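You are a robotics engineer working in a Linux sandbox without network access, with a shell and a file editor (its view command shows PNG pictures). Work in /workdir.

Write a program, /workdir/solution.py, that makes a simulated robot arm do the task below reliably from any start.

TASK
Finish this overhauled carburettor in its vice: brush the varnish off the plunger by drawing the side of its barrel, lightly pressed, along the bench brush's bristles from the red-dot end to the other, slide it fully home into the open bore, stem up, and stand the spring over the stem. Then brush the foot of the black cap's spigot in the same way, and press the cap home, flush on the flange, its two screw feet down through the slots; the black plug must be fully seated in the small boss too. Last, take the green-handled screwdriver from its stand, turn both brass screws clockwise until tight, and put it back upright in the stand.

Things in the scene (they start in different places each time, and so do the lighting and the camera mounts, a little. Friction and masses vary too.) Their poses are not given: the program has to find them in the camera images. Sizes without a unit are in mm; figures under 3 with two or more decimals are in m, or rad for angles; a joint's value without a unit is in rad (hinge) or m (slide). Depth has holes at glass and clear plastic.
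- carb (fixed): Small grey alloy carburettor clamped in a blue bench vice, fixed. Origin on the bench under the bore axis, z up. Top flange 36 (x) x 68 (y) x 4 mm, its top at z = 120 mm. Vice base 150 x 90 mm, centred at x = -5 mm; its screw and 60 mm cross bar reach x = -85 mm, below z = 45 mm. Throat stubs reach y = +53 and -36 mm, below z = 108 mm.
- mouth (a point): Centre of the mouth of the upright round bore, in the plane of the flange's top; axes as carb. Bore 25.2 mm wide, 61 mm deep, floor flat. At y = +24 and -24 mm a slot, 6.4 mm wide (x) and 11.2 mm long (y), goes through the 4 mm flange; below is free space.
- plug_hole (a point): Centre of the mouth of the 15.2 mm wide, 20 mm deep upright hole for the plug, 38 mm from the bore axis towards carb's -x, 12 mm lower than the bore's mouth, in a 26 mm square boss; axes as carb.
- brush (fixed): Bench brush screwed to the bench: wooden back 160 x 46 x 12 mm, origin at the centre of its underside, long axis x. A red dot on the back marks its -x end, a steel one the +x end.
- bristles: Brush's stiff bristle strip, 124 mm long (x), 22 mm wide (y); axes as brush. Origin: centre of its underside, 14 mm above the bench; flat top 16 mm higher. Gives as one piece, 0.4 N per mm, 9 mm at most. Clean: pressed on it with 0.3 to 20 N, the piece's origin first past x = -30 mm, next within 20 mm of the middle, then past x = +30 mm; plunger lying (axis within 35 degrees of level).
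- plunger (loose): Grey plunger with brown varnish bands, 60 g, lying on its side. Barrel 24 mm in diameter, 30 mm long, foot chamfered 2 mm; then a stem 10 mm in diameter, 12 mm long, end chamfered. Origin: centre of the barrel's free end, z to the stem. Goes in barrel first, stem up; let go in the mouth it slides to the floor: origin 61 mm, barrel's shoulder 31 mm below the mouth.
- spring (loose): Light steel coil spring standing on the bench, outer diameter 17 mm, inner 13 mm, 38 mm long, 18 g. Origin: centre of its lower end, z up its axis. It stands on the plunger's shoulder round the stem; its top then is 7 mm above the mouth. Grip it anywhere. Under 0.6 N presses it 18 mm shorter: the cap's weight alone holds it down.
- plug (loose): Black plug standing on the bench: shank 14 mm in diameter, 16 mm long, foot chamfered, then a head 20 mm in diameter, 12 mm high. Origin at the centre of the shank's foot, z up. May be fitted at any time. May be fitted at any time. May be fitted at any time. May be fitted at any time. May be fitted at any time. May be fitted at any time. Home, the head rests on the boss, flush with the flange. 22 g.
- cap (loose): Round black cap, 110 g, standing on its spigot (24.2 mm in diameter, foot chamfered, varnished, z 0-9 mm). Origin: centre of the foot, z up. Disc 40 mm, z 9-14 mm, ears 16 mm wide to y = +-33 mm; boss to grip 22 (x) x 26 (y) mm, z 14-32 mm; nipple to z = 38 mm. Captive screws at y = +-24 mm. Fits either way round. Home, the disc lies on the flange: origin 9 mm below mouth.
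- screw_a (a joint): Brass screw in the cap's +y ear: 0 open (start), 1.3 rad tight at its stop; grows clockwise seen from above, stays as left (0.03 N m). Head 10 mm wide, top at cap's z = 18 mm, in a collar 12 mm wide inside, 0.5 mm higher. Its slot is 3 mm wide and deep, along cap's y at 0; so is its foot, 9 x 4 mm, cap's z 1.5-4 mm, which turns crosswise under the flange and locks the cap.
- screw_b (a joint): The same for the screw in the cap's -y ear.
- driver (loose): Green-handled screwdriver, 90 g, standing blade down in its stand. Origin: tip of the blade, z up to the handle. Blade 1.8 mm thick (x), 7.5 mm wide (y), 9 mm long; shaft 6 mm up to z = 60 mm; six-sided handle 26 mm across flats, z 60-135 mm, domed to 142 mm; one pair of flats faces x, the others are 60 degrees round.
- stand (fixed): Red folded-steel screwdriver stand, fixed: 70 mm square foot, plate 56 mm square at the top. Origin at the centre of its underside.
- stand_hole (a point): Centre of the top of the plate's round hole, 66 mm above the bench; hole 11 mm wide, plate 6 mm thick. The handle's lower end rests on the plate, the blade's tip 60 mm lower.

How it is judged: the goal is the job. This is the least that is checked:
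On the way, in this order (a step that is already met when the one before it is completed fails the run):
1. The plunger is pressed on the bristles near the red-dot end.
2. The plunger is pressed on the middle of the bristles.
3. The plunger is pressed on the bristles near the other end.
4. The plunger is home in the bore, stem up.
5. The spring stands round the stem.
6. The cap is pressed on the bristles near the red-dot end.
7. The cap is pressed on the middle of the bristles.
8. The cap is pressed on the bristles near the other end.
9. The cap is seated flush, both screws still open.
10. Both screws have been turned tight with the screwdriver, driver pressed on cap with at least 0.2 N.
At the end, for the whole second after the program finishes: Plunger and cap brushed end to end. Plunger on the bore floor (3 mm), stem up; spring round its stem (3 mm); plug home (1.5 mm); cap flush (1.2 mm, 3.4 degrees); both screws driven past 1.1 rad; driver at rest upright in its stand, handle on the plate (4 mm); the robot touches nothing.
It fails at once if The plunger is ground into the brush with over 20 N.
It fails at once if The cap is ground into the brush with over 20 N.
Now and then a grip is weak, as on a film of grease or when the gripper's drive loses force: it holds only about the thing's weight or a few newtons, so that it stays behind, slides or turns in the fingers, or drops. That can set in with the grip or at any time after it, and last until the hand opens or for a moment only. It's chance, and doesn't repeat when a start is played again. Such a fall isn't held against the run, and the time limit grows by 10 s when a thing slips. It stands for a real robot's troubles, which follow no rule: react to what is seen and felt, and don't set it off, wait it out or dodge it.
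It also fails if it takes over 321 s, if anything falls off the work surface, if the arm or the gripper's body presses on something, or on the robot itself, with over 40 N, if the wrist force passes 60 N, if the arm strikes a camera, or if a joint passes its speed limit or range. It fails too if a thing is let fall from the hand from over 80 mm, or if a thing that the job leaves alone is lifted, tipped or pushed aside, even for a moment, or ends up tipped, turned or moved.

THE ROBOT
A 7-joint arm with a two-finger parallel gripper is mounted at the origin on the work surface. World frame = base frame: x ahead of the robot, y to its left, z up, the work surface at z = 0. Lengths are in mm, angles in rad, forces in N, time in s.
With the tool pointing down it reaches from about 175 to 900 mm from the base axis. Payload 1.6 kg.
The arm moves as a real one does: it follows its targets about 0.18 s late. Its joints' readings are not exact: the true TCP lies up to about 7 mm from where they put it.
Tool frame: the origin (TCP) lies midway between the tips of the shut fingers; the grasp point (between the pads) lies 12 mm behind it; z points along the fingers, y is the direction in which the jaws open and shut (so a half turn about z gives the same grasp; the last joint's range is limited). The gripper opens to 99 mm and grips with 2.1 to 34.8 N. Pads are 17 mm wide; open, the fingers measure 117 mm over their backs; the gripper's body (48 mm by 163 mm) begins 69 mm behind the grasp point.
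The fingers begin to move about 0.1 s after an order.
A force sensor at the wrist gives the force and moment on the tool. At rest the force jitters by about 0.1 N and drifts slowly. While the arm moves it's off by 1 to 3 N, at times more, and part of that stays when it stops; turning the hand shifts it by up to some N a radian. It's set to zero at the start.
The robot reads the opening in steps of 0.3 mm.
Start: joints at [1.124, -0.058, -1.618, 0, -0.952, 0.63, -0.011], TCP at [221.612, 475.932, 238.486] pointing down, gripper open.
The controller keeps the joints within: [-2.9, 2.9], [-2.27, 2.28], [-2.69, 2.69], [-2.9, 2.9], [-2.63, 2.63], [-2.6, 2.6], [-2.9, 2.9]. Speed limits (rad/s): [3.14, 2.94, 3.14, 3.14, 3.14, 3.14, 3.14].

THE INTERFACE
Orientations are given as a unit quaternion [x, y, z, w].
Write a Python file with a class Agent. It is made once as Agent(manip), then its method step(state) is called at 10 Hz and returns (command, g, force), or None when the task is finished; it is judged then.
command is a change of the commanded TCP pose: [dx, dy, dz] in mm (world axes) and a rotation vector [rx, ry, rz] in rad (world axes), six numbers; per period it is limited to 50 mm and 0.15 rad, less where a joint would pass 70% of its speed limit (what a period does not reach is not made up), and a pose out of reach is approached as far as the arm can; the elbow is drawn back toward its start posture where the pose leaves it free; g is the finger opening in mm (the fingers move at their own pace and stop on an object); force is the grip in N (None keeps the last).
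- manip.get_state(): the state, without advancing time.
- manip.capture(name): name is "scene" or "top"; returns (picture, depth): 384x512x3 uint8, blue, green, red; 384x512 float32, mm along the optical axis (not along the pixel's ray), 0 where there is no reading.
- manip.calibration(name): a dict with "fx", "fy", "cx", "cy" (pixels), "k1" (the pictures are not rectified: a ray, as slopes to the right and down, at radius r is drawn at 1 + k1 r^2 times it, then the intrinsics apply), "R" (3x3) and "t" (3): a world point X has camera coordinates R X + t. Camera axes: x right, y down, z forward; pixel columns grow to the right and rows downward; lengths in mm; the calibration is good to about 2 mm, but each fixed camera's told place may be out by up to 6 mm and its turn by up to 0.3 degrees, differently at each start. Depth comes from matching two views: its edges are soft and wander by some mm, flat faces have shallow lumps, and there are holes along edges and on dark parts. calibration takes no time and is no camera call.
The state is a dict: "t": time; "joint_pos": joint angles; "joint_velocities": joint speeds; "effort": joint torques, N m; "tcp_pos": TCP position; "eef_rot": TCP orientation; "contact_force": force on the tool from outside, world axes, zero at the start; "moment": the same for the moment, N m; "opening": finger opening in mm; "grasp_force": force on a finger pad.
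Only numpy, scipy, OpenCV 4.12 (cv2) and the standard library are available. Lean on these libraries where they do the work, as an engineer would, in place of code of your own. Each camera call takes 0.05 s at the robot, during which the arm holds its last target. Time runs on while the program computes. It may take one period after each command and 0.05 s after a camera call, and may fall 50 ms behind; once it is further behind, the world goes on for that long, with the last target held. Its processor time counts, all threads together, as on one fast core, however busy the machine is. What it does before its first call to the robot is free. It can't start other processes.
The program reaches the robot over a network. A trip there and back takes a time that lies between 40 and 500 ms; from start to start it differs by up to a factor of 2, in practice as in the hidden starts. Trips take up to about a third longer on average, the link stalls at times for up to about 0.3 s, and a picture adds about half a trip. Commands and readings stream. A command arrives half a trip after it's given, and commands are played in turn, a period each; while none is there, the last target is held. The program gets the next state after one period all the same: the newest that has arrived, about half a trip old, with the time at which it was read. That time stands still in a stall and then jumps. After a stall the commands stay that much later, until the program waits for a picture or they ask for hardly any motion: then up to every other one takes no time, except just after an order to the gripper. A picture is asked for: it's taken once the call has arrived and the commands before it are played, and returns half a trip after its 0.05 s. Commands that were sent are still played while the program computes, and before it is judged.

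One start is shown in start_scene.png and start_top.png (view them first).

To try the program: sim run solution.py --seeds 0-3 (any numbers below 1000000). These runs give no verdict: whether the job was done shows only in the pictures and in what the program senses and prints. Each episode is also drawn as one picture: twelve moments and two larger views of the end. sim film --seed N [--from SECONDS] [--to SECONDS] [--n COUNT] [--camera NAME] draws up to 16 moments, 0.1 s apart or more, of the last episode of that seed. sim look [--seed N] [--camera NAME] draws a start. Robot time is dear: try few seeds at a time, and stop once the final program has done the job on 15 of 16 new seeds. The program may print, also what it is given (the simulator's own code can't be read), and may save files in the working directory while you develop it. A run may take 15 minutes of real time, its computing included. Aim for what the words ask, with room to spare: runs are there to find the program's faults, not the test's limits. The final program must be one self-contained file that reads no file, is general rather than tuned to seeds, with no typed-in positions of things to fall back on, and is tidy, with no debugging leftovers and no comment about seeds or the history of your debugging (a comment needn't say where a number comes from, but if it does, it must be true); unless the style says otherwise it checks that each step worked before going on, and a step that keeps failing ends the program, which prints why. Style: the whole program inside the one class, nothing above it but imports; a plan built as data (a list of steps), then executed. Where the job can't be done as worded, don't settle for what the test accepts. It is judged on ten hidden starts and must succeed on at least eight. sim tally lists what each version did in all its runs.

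View /workdir/start_scene.png

View /workdir/start_top.png

```bash
cd /workdir; ls -la; sim --help; sim run --help; sim look --help; sim film --help; nproc; python3 -c "import numpy, scipy, cv2; print(numpy.__version__, scipy.__version__, cv2.__version__)"
```

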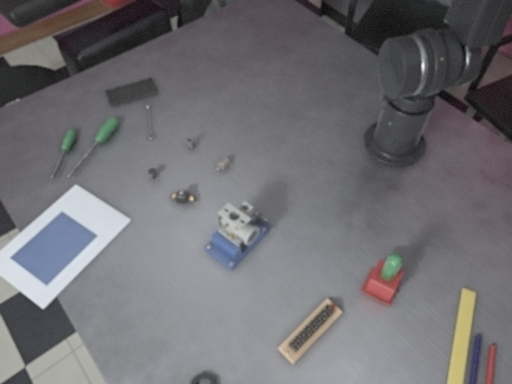

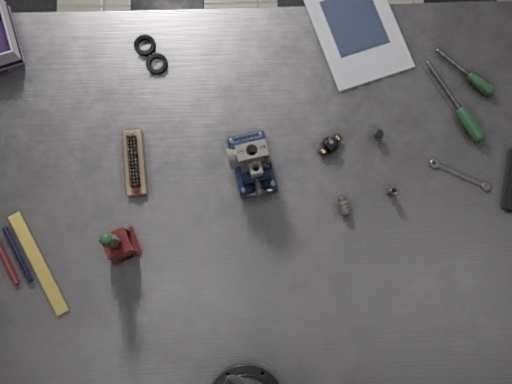

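```text
total 480
drwxr-xr-x  3 agent agent   4096 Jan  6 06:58 .
drwxr-xr-x 23 root  root    4096 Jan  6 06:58 ..
drwxr-xr-x  2 agent agent   4096 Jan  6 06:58 pics
-rw-r--r--  1 agent agent 242136 Jan  1  1970 start_scene.png
-rw-r--r--  1 agent agent 232926 Jan  1  1970 start_top.png
usage: sim [-h] {run,look,film,tally} ...

positional arguments:
  {run,look,film,tally}

options:
  -h, --help            show this help message and exit
usage: sim run [-h] [--seeds SEEDS] [--film] program

positional arguments:
  program

options:
  -h, --help     show this help message and exit
  --seeds SEEDS
  --film
usage: sim look [-h] [--seed SEED] [--camera CAMERA]

options:
  -h, --help       show this help message and exit
  --seed SEED
  --camera CAMERA
usage: sim film [-h] [--seed SEED] [--from START] [--to STOP] [--n N]
                [--camera CAMERA]

options:
  -h, --help       show this help message and exit
  --seed SEED
  --from START
  --to STOP
  --n N
  --camera CAMERA
4
2.3.5 1.16.1 4.12.0
```

```bash
cd /workdir; mkdir -p d; cat > cap.py <<'E'
import numpy as np, pickle, time, os
class Agent:
    def __init__(s, m):
        s.m=m; s.n=0
        out={}
        out['st']=m.get_state()
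        for c in ('scene','top'):
            out[c]=[]
            for i in range(4):
                t0=m.get_state()['t']
                out[c].append(m.capture(c))
                print(c,t0,m.get_state()['t'])
            out[c+'_cal']=m.calibration(c)
        k=len(os.listdir('/workdir/d'))
        pickle.dump(out,open('/workdir/d/s%d.pkl'%k,'wb'))
        print(k,out['st'],out['scene_cal'],out['top_cal'])
    def step(s,st):
        s.n+=1
        print(st['t'])
        if s.n>5: return None
        return [0]*6,99,None
E
sim run cap.py --seeds 0-1; ls d pics; sim tally
```

```text
seed 0: ran (3.03 s)
  peaks (forces smoothed over 0.04 s; joint_speed as a share of its limit): {'wrist_N': 0.02, 'joint_speed': 0.0}
  printed:
    scene 0.0 0.1083
    scene 0.1083 0.2667
    scene 0.2667 0.45
    scene 0.45 0.575
    top 0.575 0.7167
    top 0.7167 0.875
    top 0.875 1.0167
    top 1.0167 1.1667
    1 {'t': 0.0, 'joint_pos': array([ 1.12369296e+00, -5.75949487e-02, -1.61847483e+00,  6.61423356e-05,
           -9.51945583e-01,  6.29786798e-01, -1.12866034e-02]), 'joint_velocities': array([-0.00079579, -0.00043654, -0.00087009,  0.0001874 ,  0.00052666,
            0.0008411 ,  0.00020315]), 'effort': array([-1.78932982e-02, -2.05312217e+01,  2.10750758e+01, -5.74152648e-01,
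            1.46603546e+00,  1.01367305e-02,  1.73125501e-02]), 'tcp_pos': array([221.41535569, 475.57586411, 238.04111033]), 'eef_rot': array([-5.37517216e-01,  8.43252620e-01, -2.41073583e-04, -4.50417545e-04]), 'contact_force': array([0., 0., 0.]), 'moment': array([-0.00307815, -0.00199106, -0.00463003]), 'grasp_force': 0.0, 'opening': 99.008} {'fx': 437.96522022306743, 'fy': 437.96522022306743, 'cx': 257.13822299467523, 'cy': 198.6520685577205, 'k1': 0.05160059378327687, 'R': array([[-0.78891702,  0.61445381,  0.00751325],
           [ 0.51389181,  0.66640754, -0.54020014],
           [-0.33693493, -0.42231209, -0.84150303]]), 't': array([ 388.9992422 , -172.93088435, 1275.57027114])} {'fx': 521.649573897985, 'fy': 521.649573897985, 'cx': 254.70819128111512, 'cy': 189.11743210258456, 'k1': 0.019199059668333667, 'R': array([[-0.02458826, -0.99969503, -0.00229389],
           [-0.97532464,  0.02449232, -0.21941279],
           [ 0.21940206, -0.00315769, -0.97562942]]), 't': array([ -35.69362103,  495.15828017, 1129.27517961])}
    1.1667
    1.2667
    1.3667
    1.4667
    1.5667
    1.6667
seed 1: ran (2.96 s)
  peaks (forces smoothed over 0.04 s; joint_speed as a share of its limit): {'wrist_N': 0.02, 'joint_speed': 0.0}
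  printed:
    scene 0.0 0.1167
    scene 0.1167 0.2667
    scene 0.2667 0.4
    scene 0.4 0.55
    top 0.55 0.6833
    top 0.6833 0.8167
    top 0.8167 0.95
    top 0.95 1.0917
    0 {'t': 0.0, 'joint_pos': array([ 1.12370150e+00, -5.75871233e-02, -1.61848673e+00,  5.76429159e-05,
           -9.51943171e-01,  6.29809384e-01, -1.13034809e-02]), 'joint_velocities': array([-0.00068775, -0.00016216,  0.00053948,  0.00082655,  0.0006194 ,
            0.0002803 ,  0.00041482]), 'effort': array([-1.53697728e-02, -2.05124442e+01,  2.10841028e+01, -5.51800223e-01,
            1.48276215e+00,  1.73485776e-02,  1.70185461e-02]), 'tcp_pos': array([221.40971386, 475.5664716 , 238.03076981]), 'eef_rot': array([-5.37527889e-01,  8.43245804e-01, -2.55215308e-04, -4.65120803e-04]), 'contact_force': array([0., 0., 0.]), 'moment': array([ 0.00456896, -0.01045356,  0.00309279]), 'grasp_force': 0.0, 'opening': 99.008} {'fx': 437.96522022306743, 'fy': 437.96522022306743, 'cx': 257.13822299467523, 'cy': 198.6520685577205, 'k1': 0.05160059378327687, 'R': array([[-0.76440091,  0.64472505,  0.00456731],
           [ 0.54163386,  0.64598417, -0.53790075],
           [-0.3497485 , -0.40869801, -0.8429958 ]]), 't': array([ 375.1953025 , -197.92762102, 1241.83393233])} {'fx': 521.649573897985, 'fy': 521.649573897985, 'cx': 254.70819128111512, 'cy': 189.11743210258456, 'k1': 0.019199059668333667, 'R': array([[-3.90258319e-02, -9.99189727e-01, -9.84245726e-03],
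           [-9.73110182e-01,  4.02412878e-02, -2.26797733e-01],
           [ 2.27010038e-01,  7.26825166e-04, -9.73892147e-01]]), 't': array([ -13.06435878,  491.58984431, 1150.03781001])}
    1.0917
    1.1917
    1.2917
    1.3917
    1.4667
    1.5833
seed 0 drawn, picture: /workdir/pics/film_2_0.png
seed 1 drawn, picture: /workdir/pics/film_2_1.png
2 run
d:
s0.pkl
s1.pkl

pics:
film_2_0.png
film_2_1.png
version 1, cap.py: 2 runs, on seeds 0-1; peak wrist force 0 N, highest fall 0 mm
The program as it stands hasn't run.
```

```bash
cd /workdir; cat > v.py <<'E'
import pickle, numpy as np, cv2
d=pickle.load(open('d/s1.pkl','rb'))
def cloud(dep,c):
    v,u=np.mgrid[:384,:512]
    x=(u-c['cx'])/c['fx'];y=(v-c['cy'])/c['fy']
    a,b=x.copy(),y.copy()
    for i in range(5):
        f=1+c['k1']*(a*a+b*b);a=x/f;b=y/f
    P=np.stack([a*dep,b*dep,dep],-1)
    return (P-c['t'])@c['R']
rows=[]
for n in ('top','scene'):
    im,dep=d[n][0]
    c=d[n+'_cal']; print(-c['R'].T@c['t'])
    P=cloud(dep,c)
    z=P[...,2].copy()
    vis=cv2.applyColorMap(np.clip((z+10)*255/60,0,255).astype(np.uint8),cv2.COLORMAP_JET);vis[dep==0]=0
    rows.append(np.hstack([im,vis]))
    D=np.array([x[1] for x in d[n]]);ok=(D>0).all(0)
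    print(np.median(D.std(0)[ok]), np.array([x[0] for x in d[n]]).astype(float).std(0).mean())
cv2.imwrite('a.png',cv2.resize(np.vstack(rows),None,fx=1.7,fy=1.7,interpolation=cv2.INTER_NEAREST))
im=np.mean([x[0] for x in d['top']],0).astype(np.uint8)
cv2.imwrite('b.png',cv2.resize(im[100:280,80:430],None,fx=5,fy=5,interpolation=cv2.INTER_CUBIC))
im=np.mean([x[0] for x in d['scene']],0).astype(np.uint8)
cv2.imwrite('c.png',cv2.resize(im[120:370,120:430],None,fx=5,fy=5,interpolation=cv2.INTER_CUBIC))
E
python3 v.py
```

View /workdir/a.png

View /workdir/b.png

View /workdir/c.png

View /workdir/pics/film_2_1.png

```text
[ 234.29713084  -44.2444062  1210.31627077]
2.0247056 1.0652010094489275
[825.54006189 414.90912008 977.05631675]
1.9601331 1.3688557678991897
```

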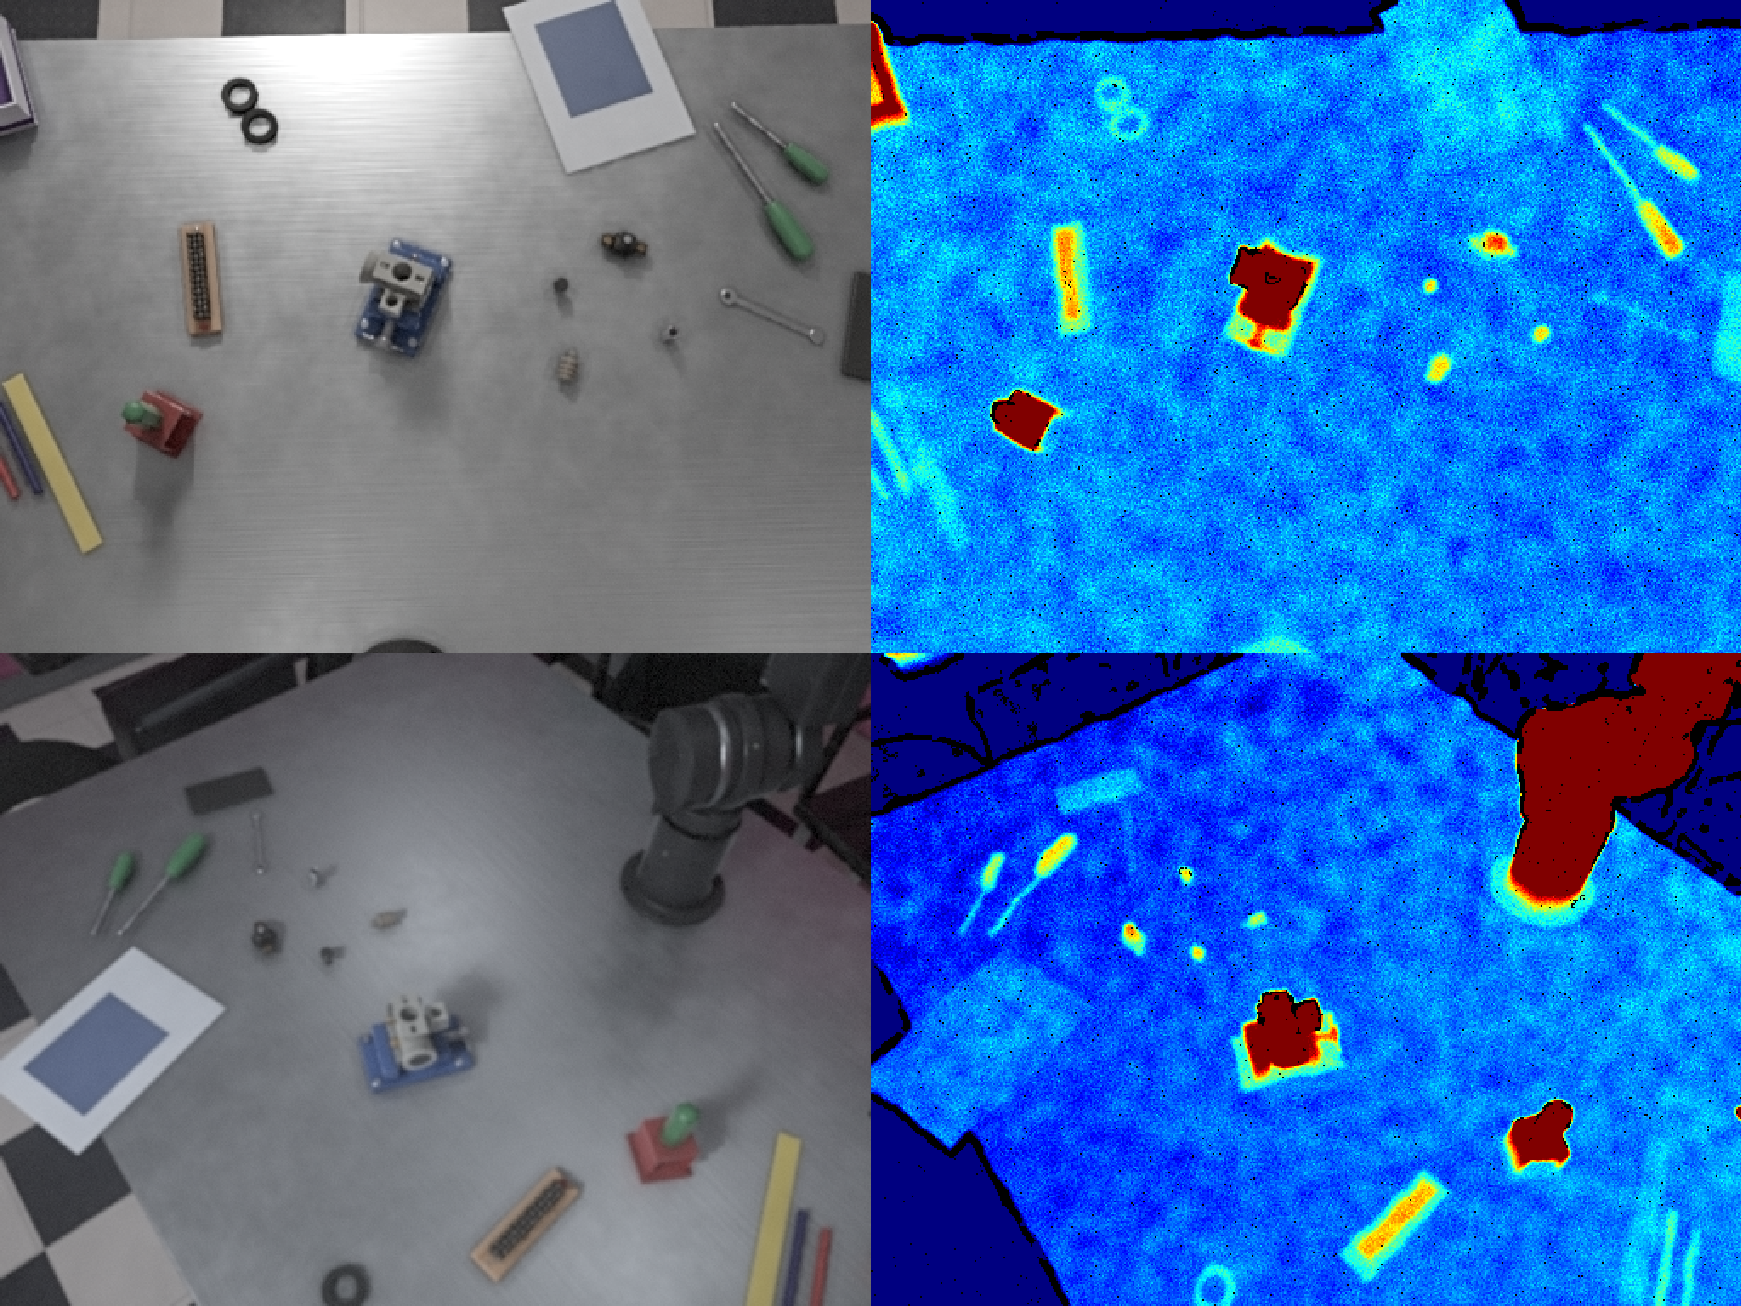

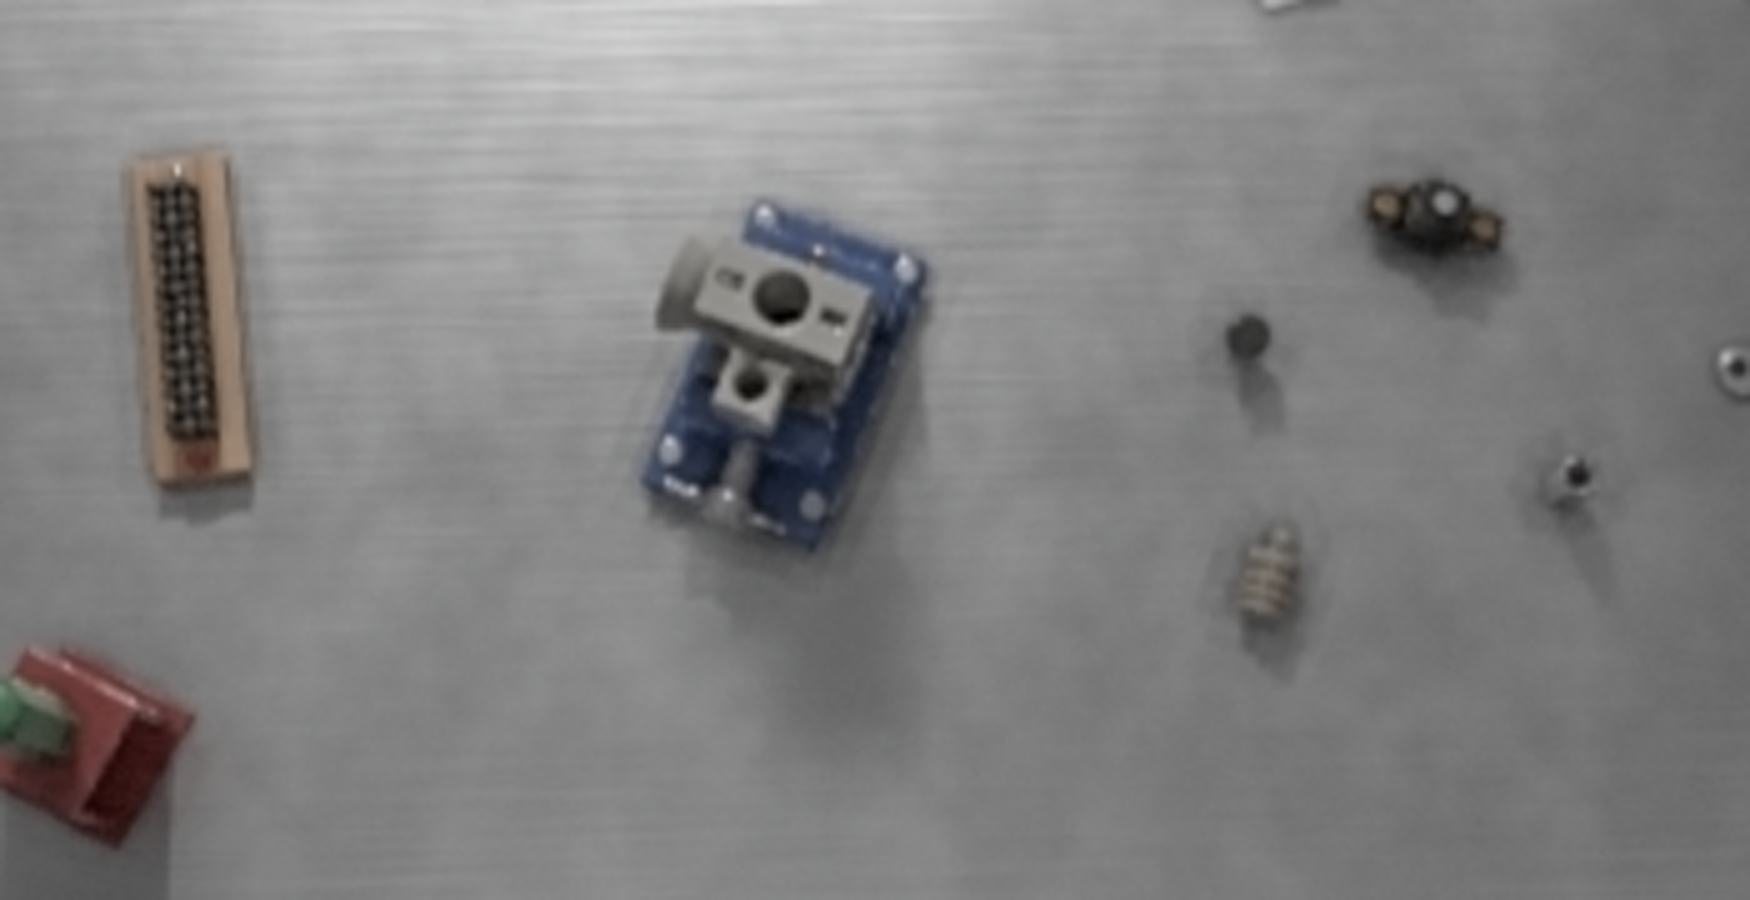

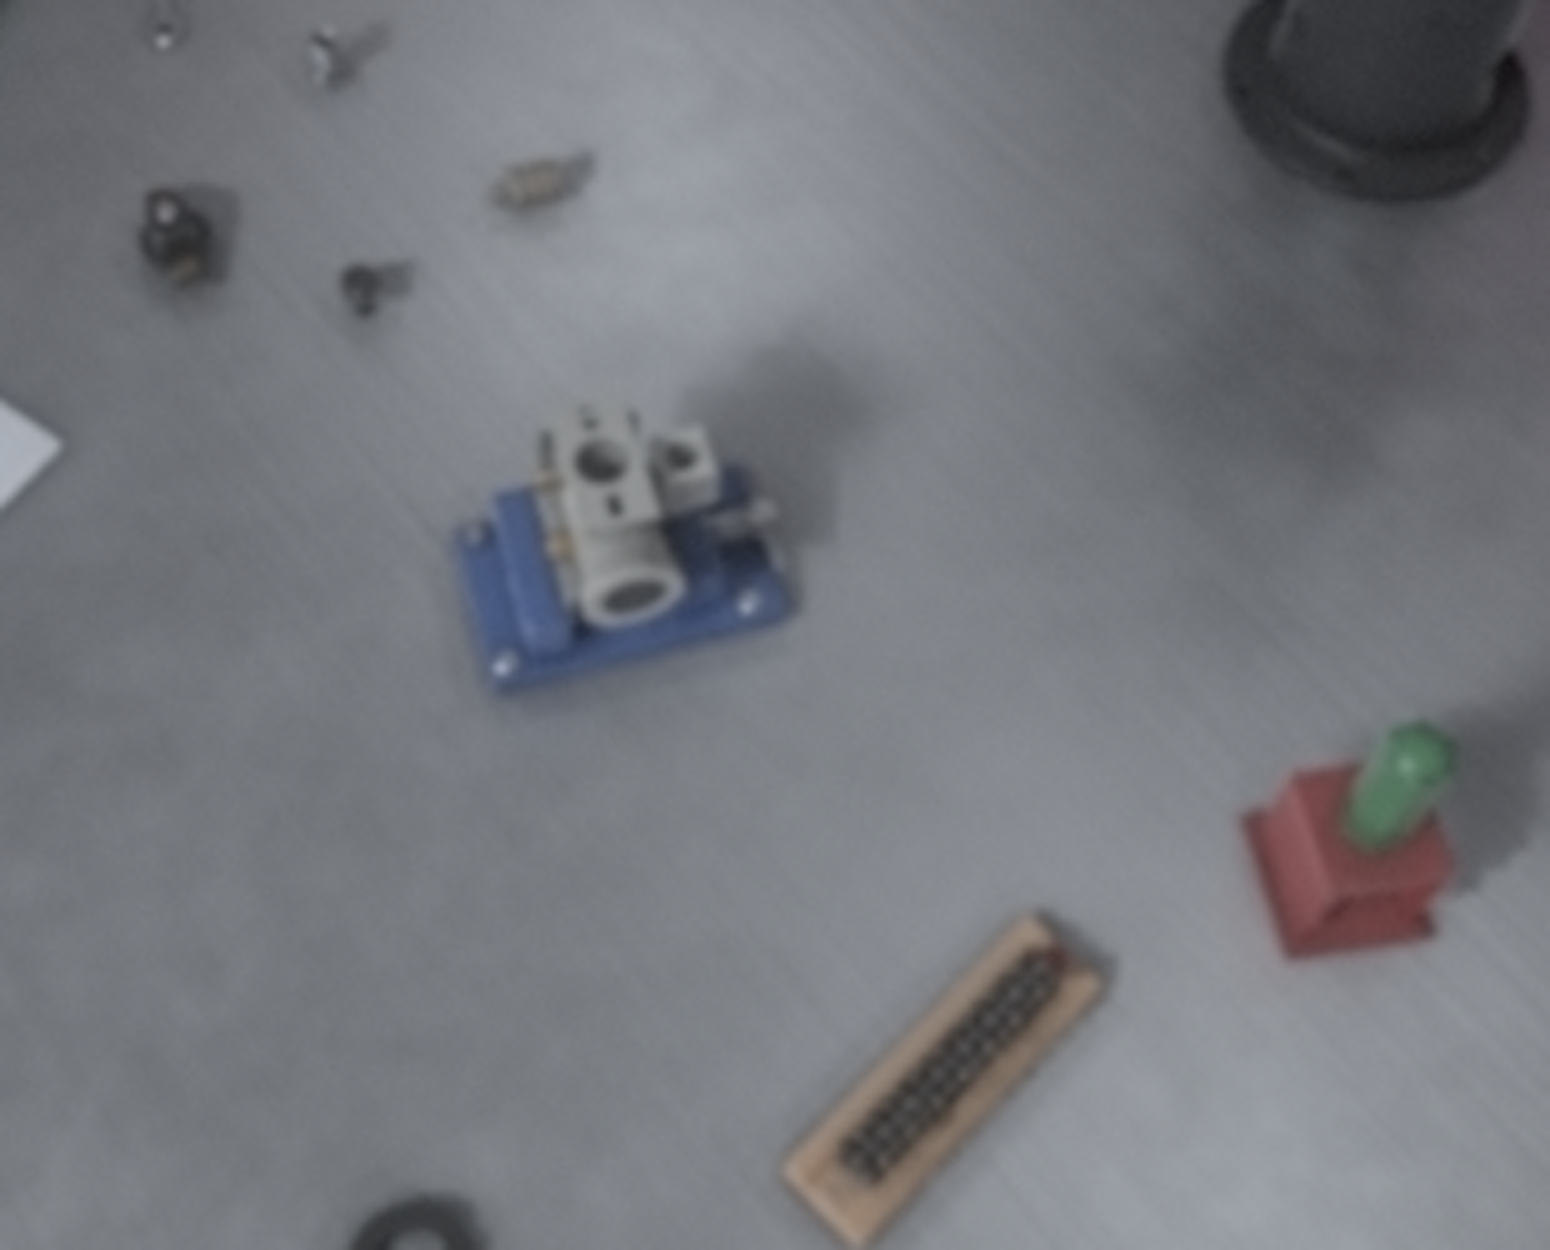

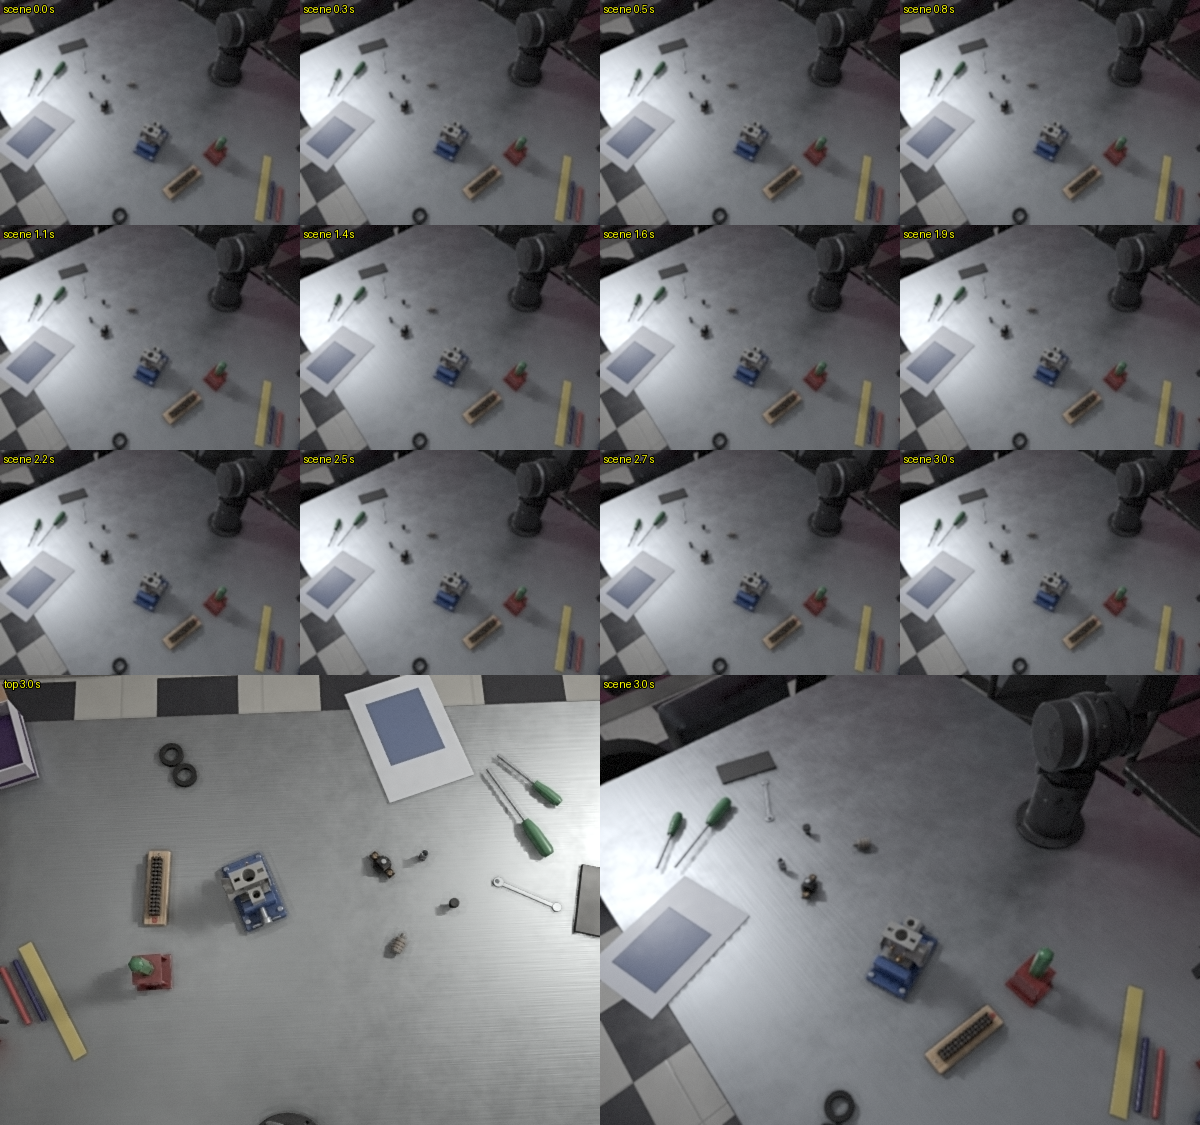

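```bash
cd /workdir; rm d/*; cat > cap.py <<'E'
import numpy as np, pickle, os
class Agent:
    def __init__(s, m):
        out={'st':m.get_state()}
        for c in ('scene','top'):
            out[c]=[m.capture(c) for i in range(4)]
            out[c+'_cal']=m.calibration(c)
        k='%d'%abs(out['top_cal']['t'][0]*1000)
        pickle.dump(out,open('/workdir/d/s%s.pkl'%k,'wb'))
        print('KEY',k,m.get_state()['t'])
    def step(s,st):
        return None
E
sim run cap.py --seeds 0-15 | grep -E "KEY|ran" | paste - - | tee keys.txt
awk '{gsub(":","",$2); system("mv d/s"$7".pkl d/start"$2".pkl")}' keys.txt; ls d
cat > lib.py <<'E'
import pickle, numpy as np, cv2
def cloud(dep,c):
    v,u=np.mgrid[:384,:512]
    x=(u-c['cx'])/c['fx'];y=(v-c['cy'])/c['fy']
    a,b=x.copy(),y.copy()
    for i in range(5):
        f=1+c['k1']*(a*a+b*b);a=x/f;b=y/f
    P=np.stack([a*dep,b*dep,dep],-1)
    return (P-c['t'])@c['R']
def load(i): return pickle.load(open('/workdir/d/start%d.pkl'%i,'rb'))
E
python3 -c "
from lib import *
T=[np.mean([x[0] for x in load(i)['top']],0).astype(np.uint8)[80:300,50:460] for i in range(16)]
cv2.imwrite('a.png',cv2.resize(np.vstack([np.hstack(T[i:i+4]) for i in range(0,16,4)]),None,fx=1.2,fy=1.2))
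"
```

View /workdir/a.png

```text
seed 0: ran (2.49 s)	    KEY 35693 1.1667
seed 1: ran (2.43 s)	    KEY 13064 1.0917
seed 2: ran (2.54 s)	    KEY 2765 1.2083
seed 3: ran (2.31 s)	    KEY 31810 0.9833
seed 4: ran (2.43 s)	    KEY 69752 1.1
seed 5: ran (2.76 s)	    KEY 5320 1.425
seed 6: ran (2.28 s)	    KEY 61746 0.95
seed 7: ran (2.23 s)	    KEY 74131 0.9167
seed 8: ran (2.41 s)	    KEY 6963 1.0833
seed 9: ran (2.24 s)	    KEY 17705 0.9167
seed 10: ran (2.23 s)	    KEY 63325 0.9083
seed 11: ran (2.52 s)	    KEY 53222 1.1833
seed 12: ran (2.43 s)	    KEY 6295 1.1
seed 13: ran (2.63 s)	    KEY 29096 1.2833
seed 14: ran (2.46 s)	    KEY 54175 1.1083
seed 15: ran (2.34 s)	    KEY 39118 1.0167
start0.pkl
start1.pkl
start10.pkl
start11.pkl
start12.pkl
start13.pkl
start14.pkl
start15.pkl
start2.pkl
start3.pkl
start4.pkl
start5.pkl
start6.pkl
start7.pkl
start8.pkl
start9.pkl
```

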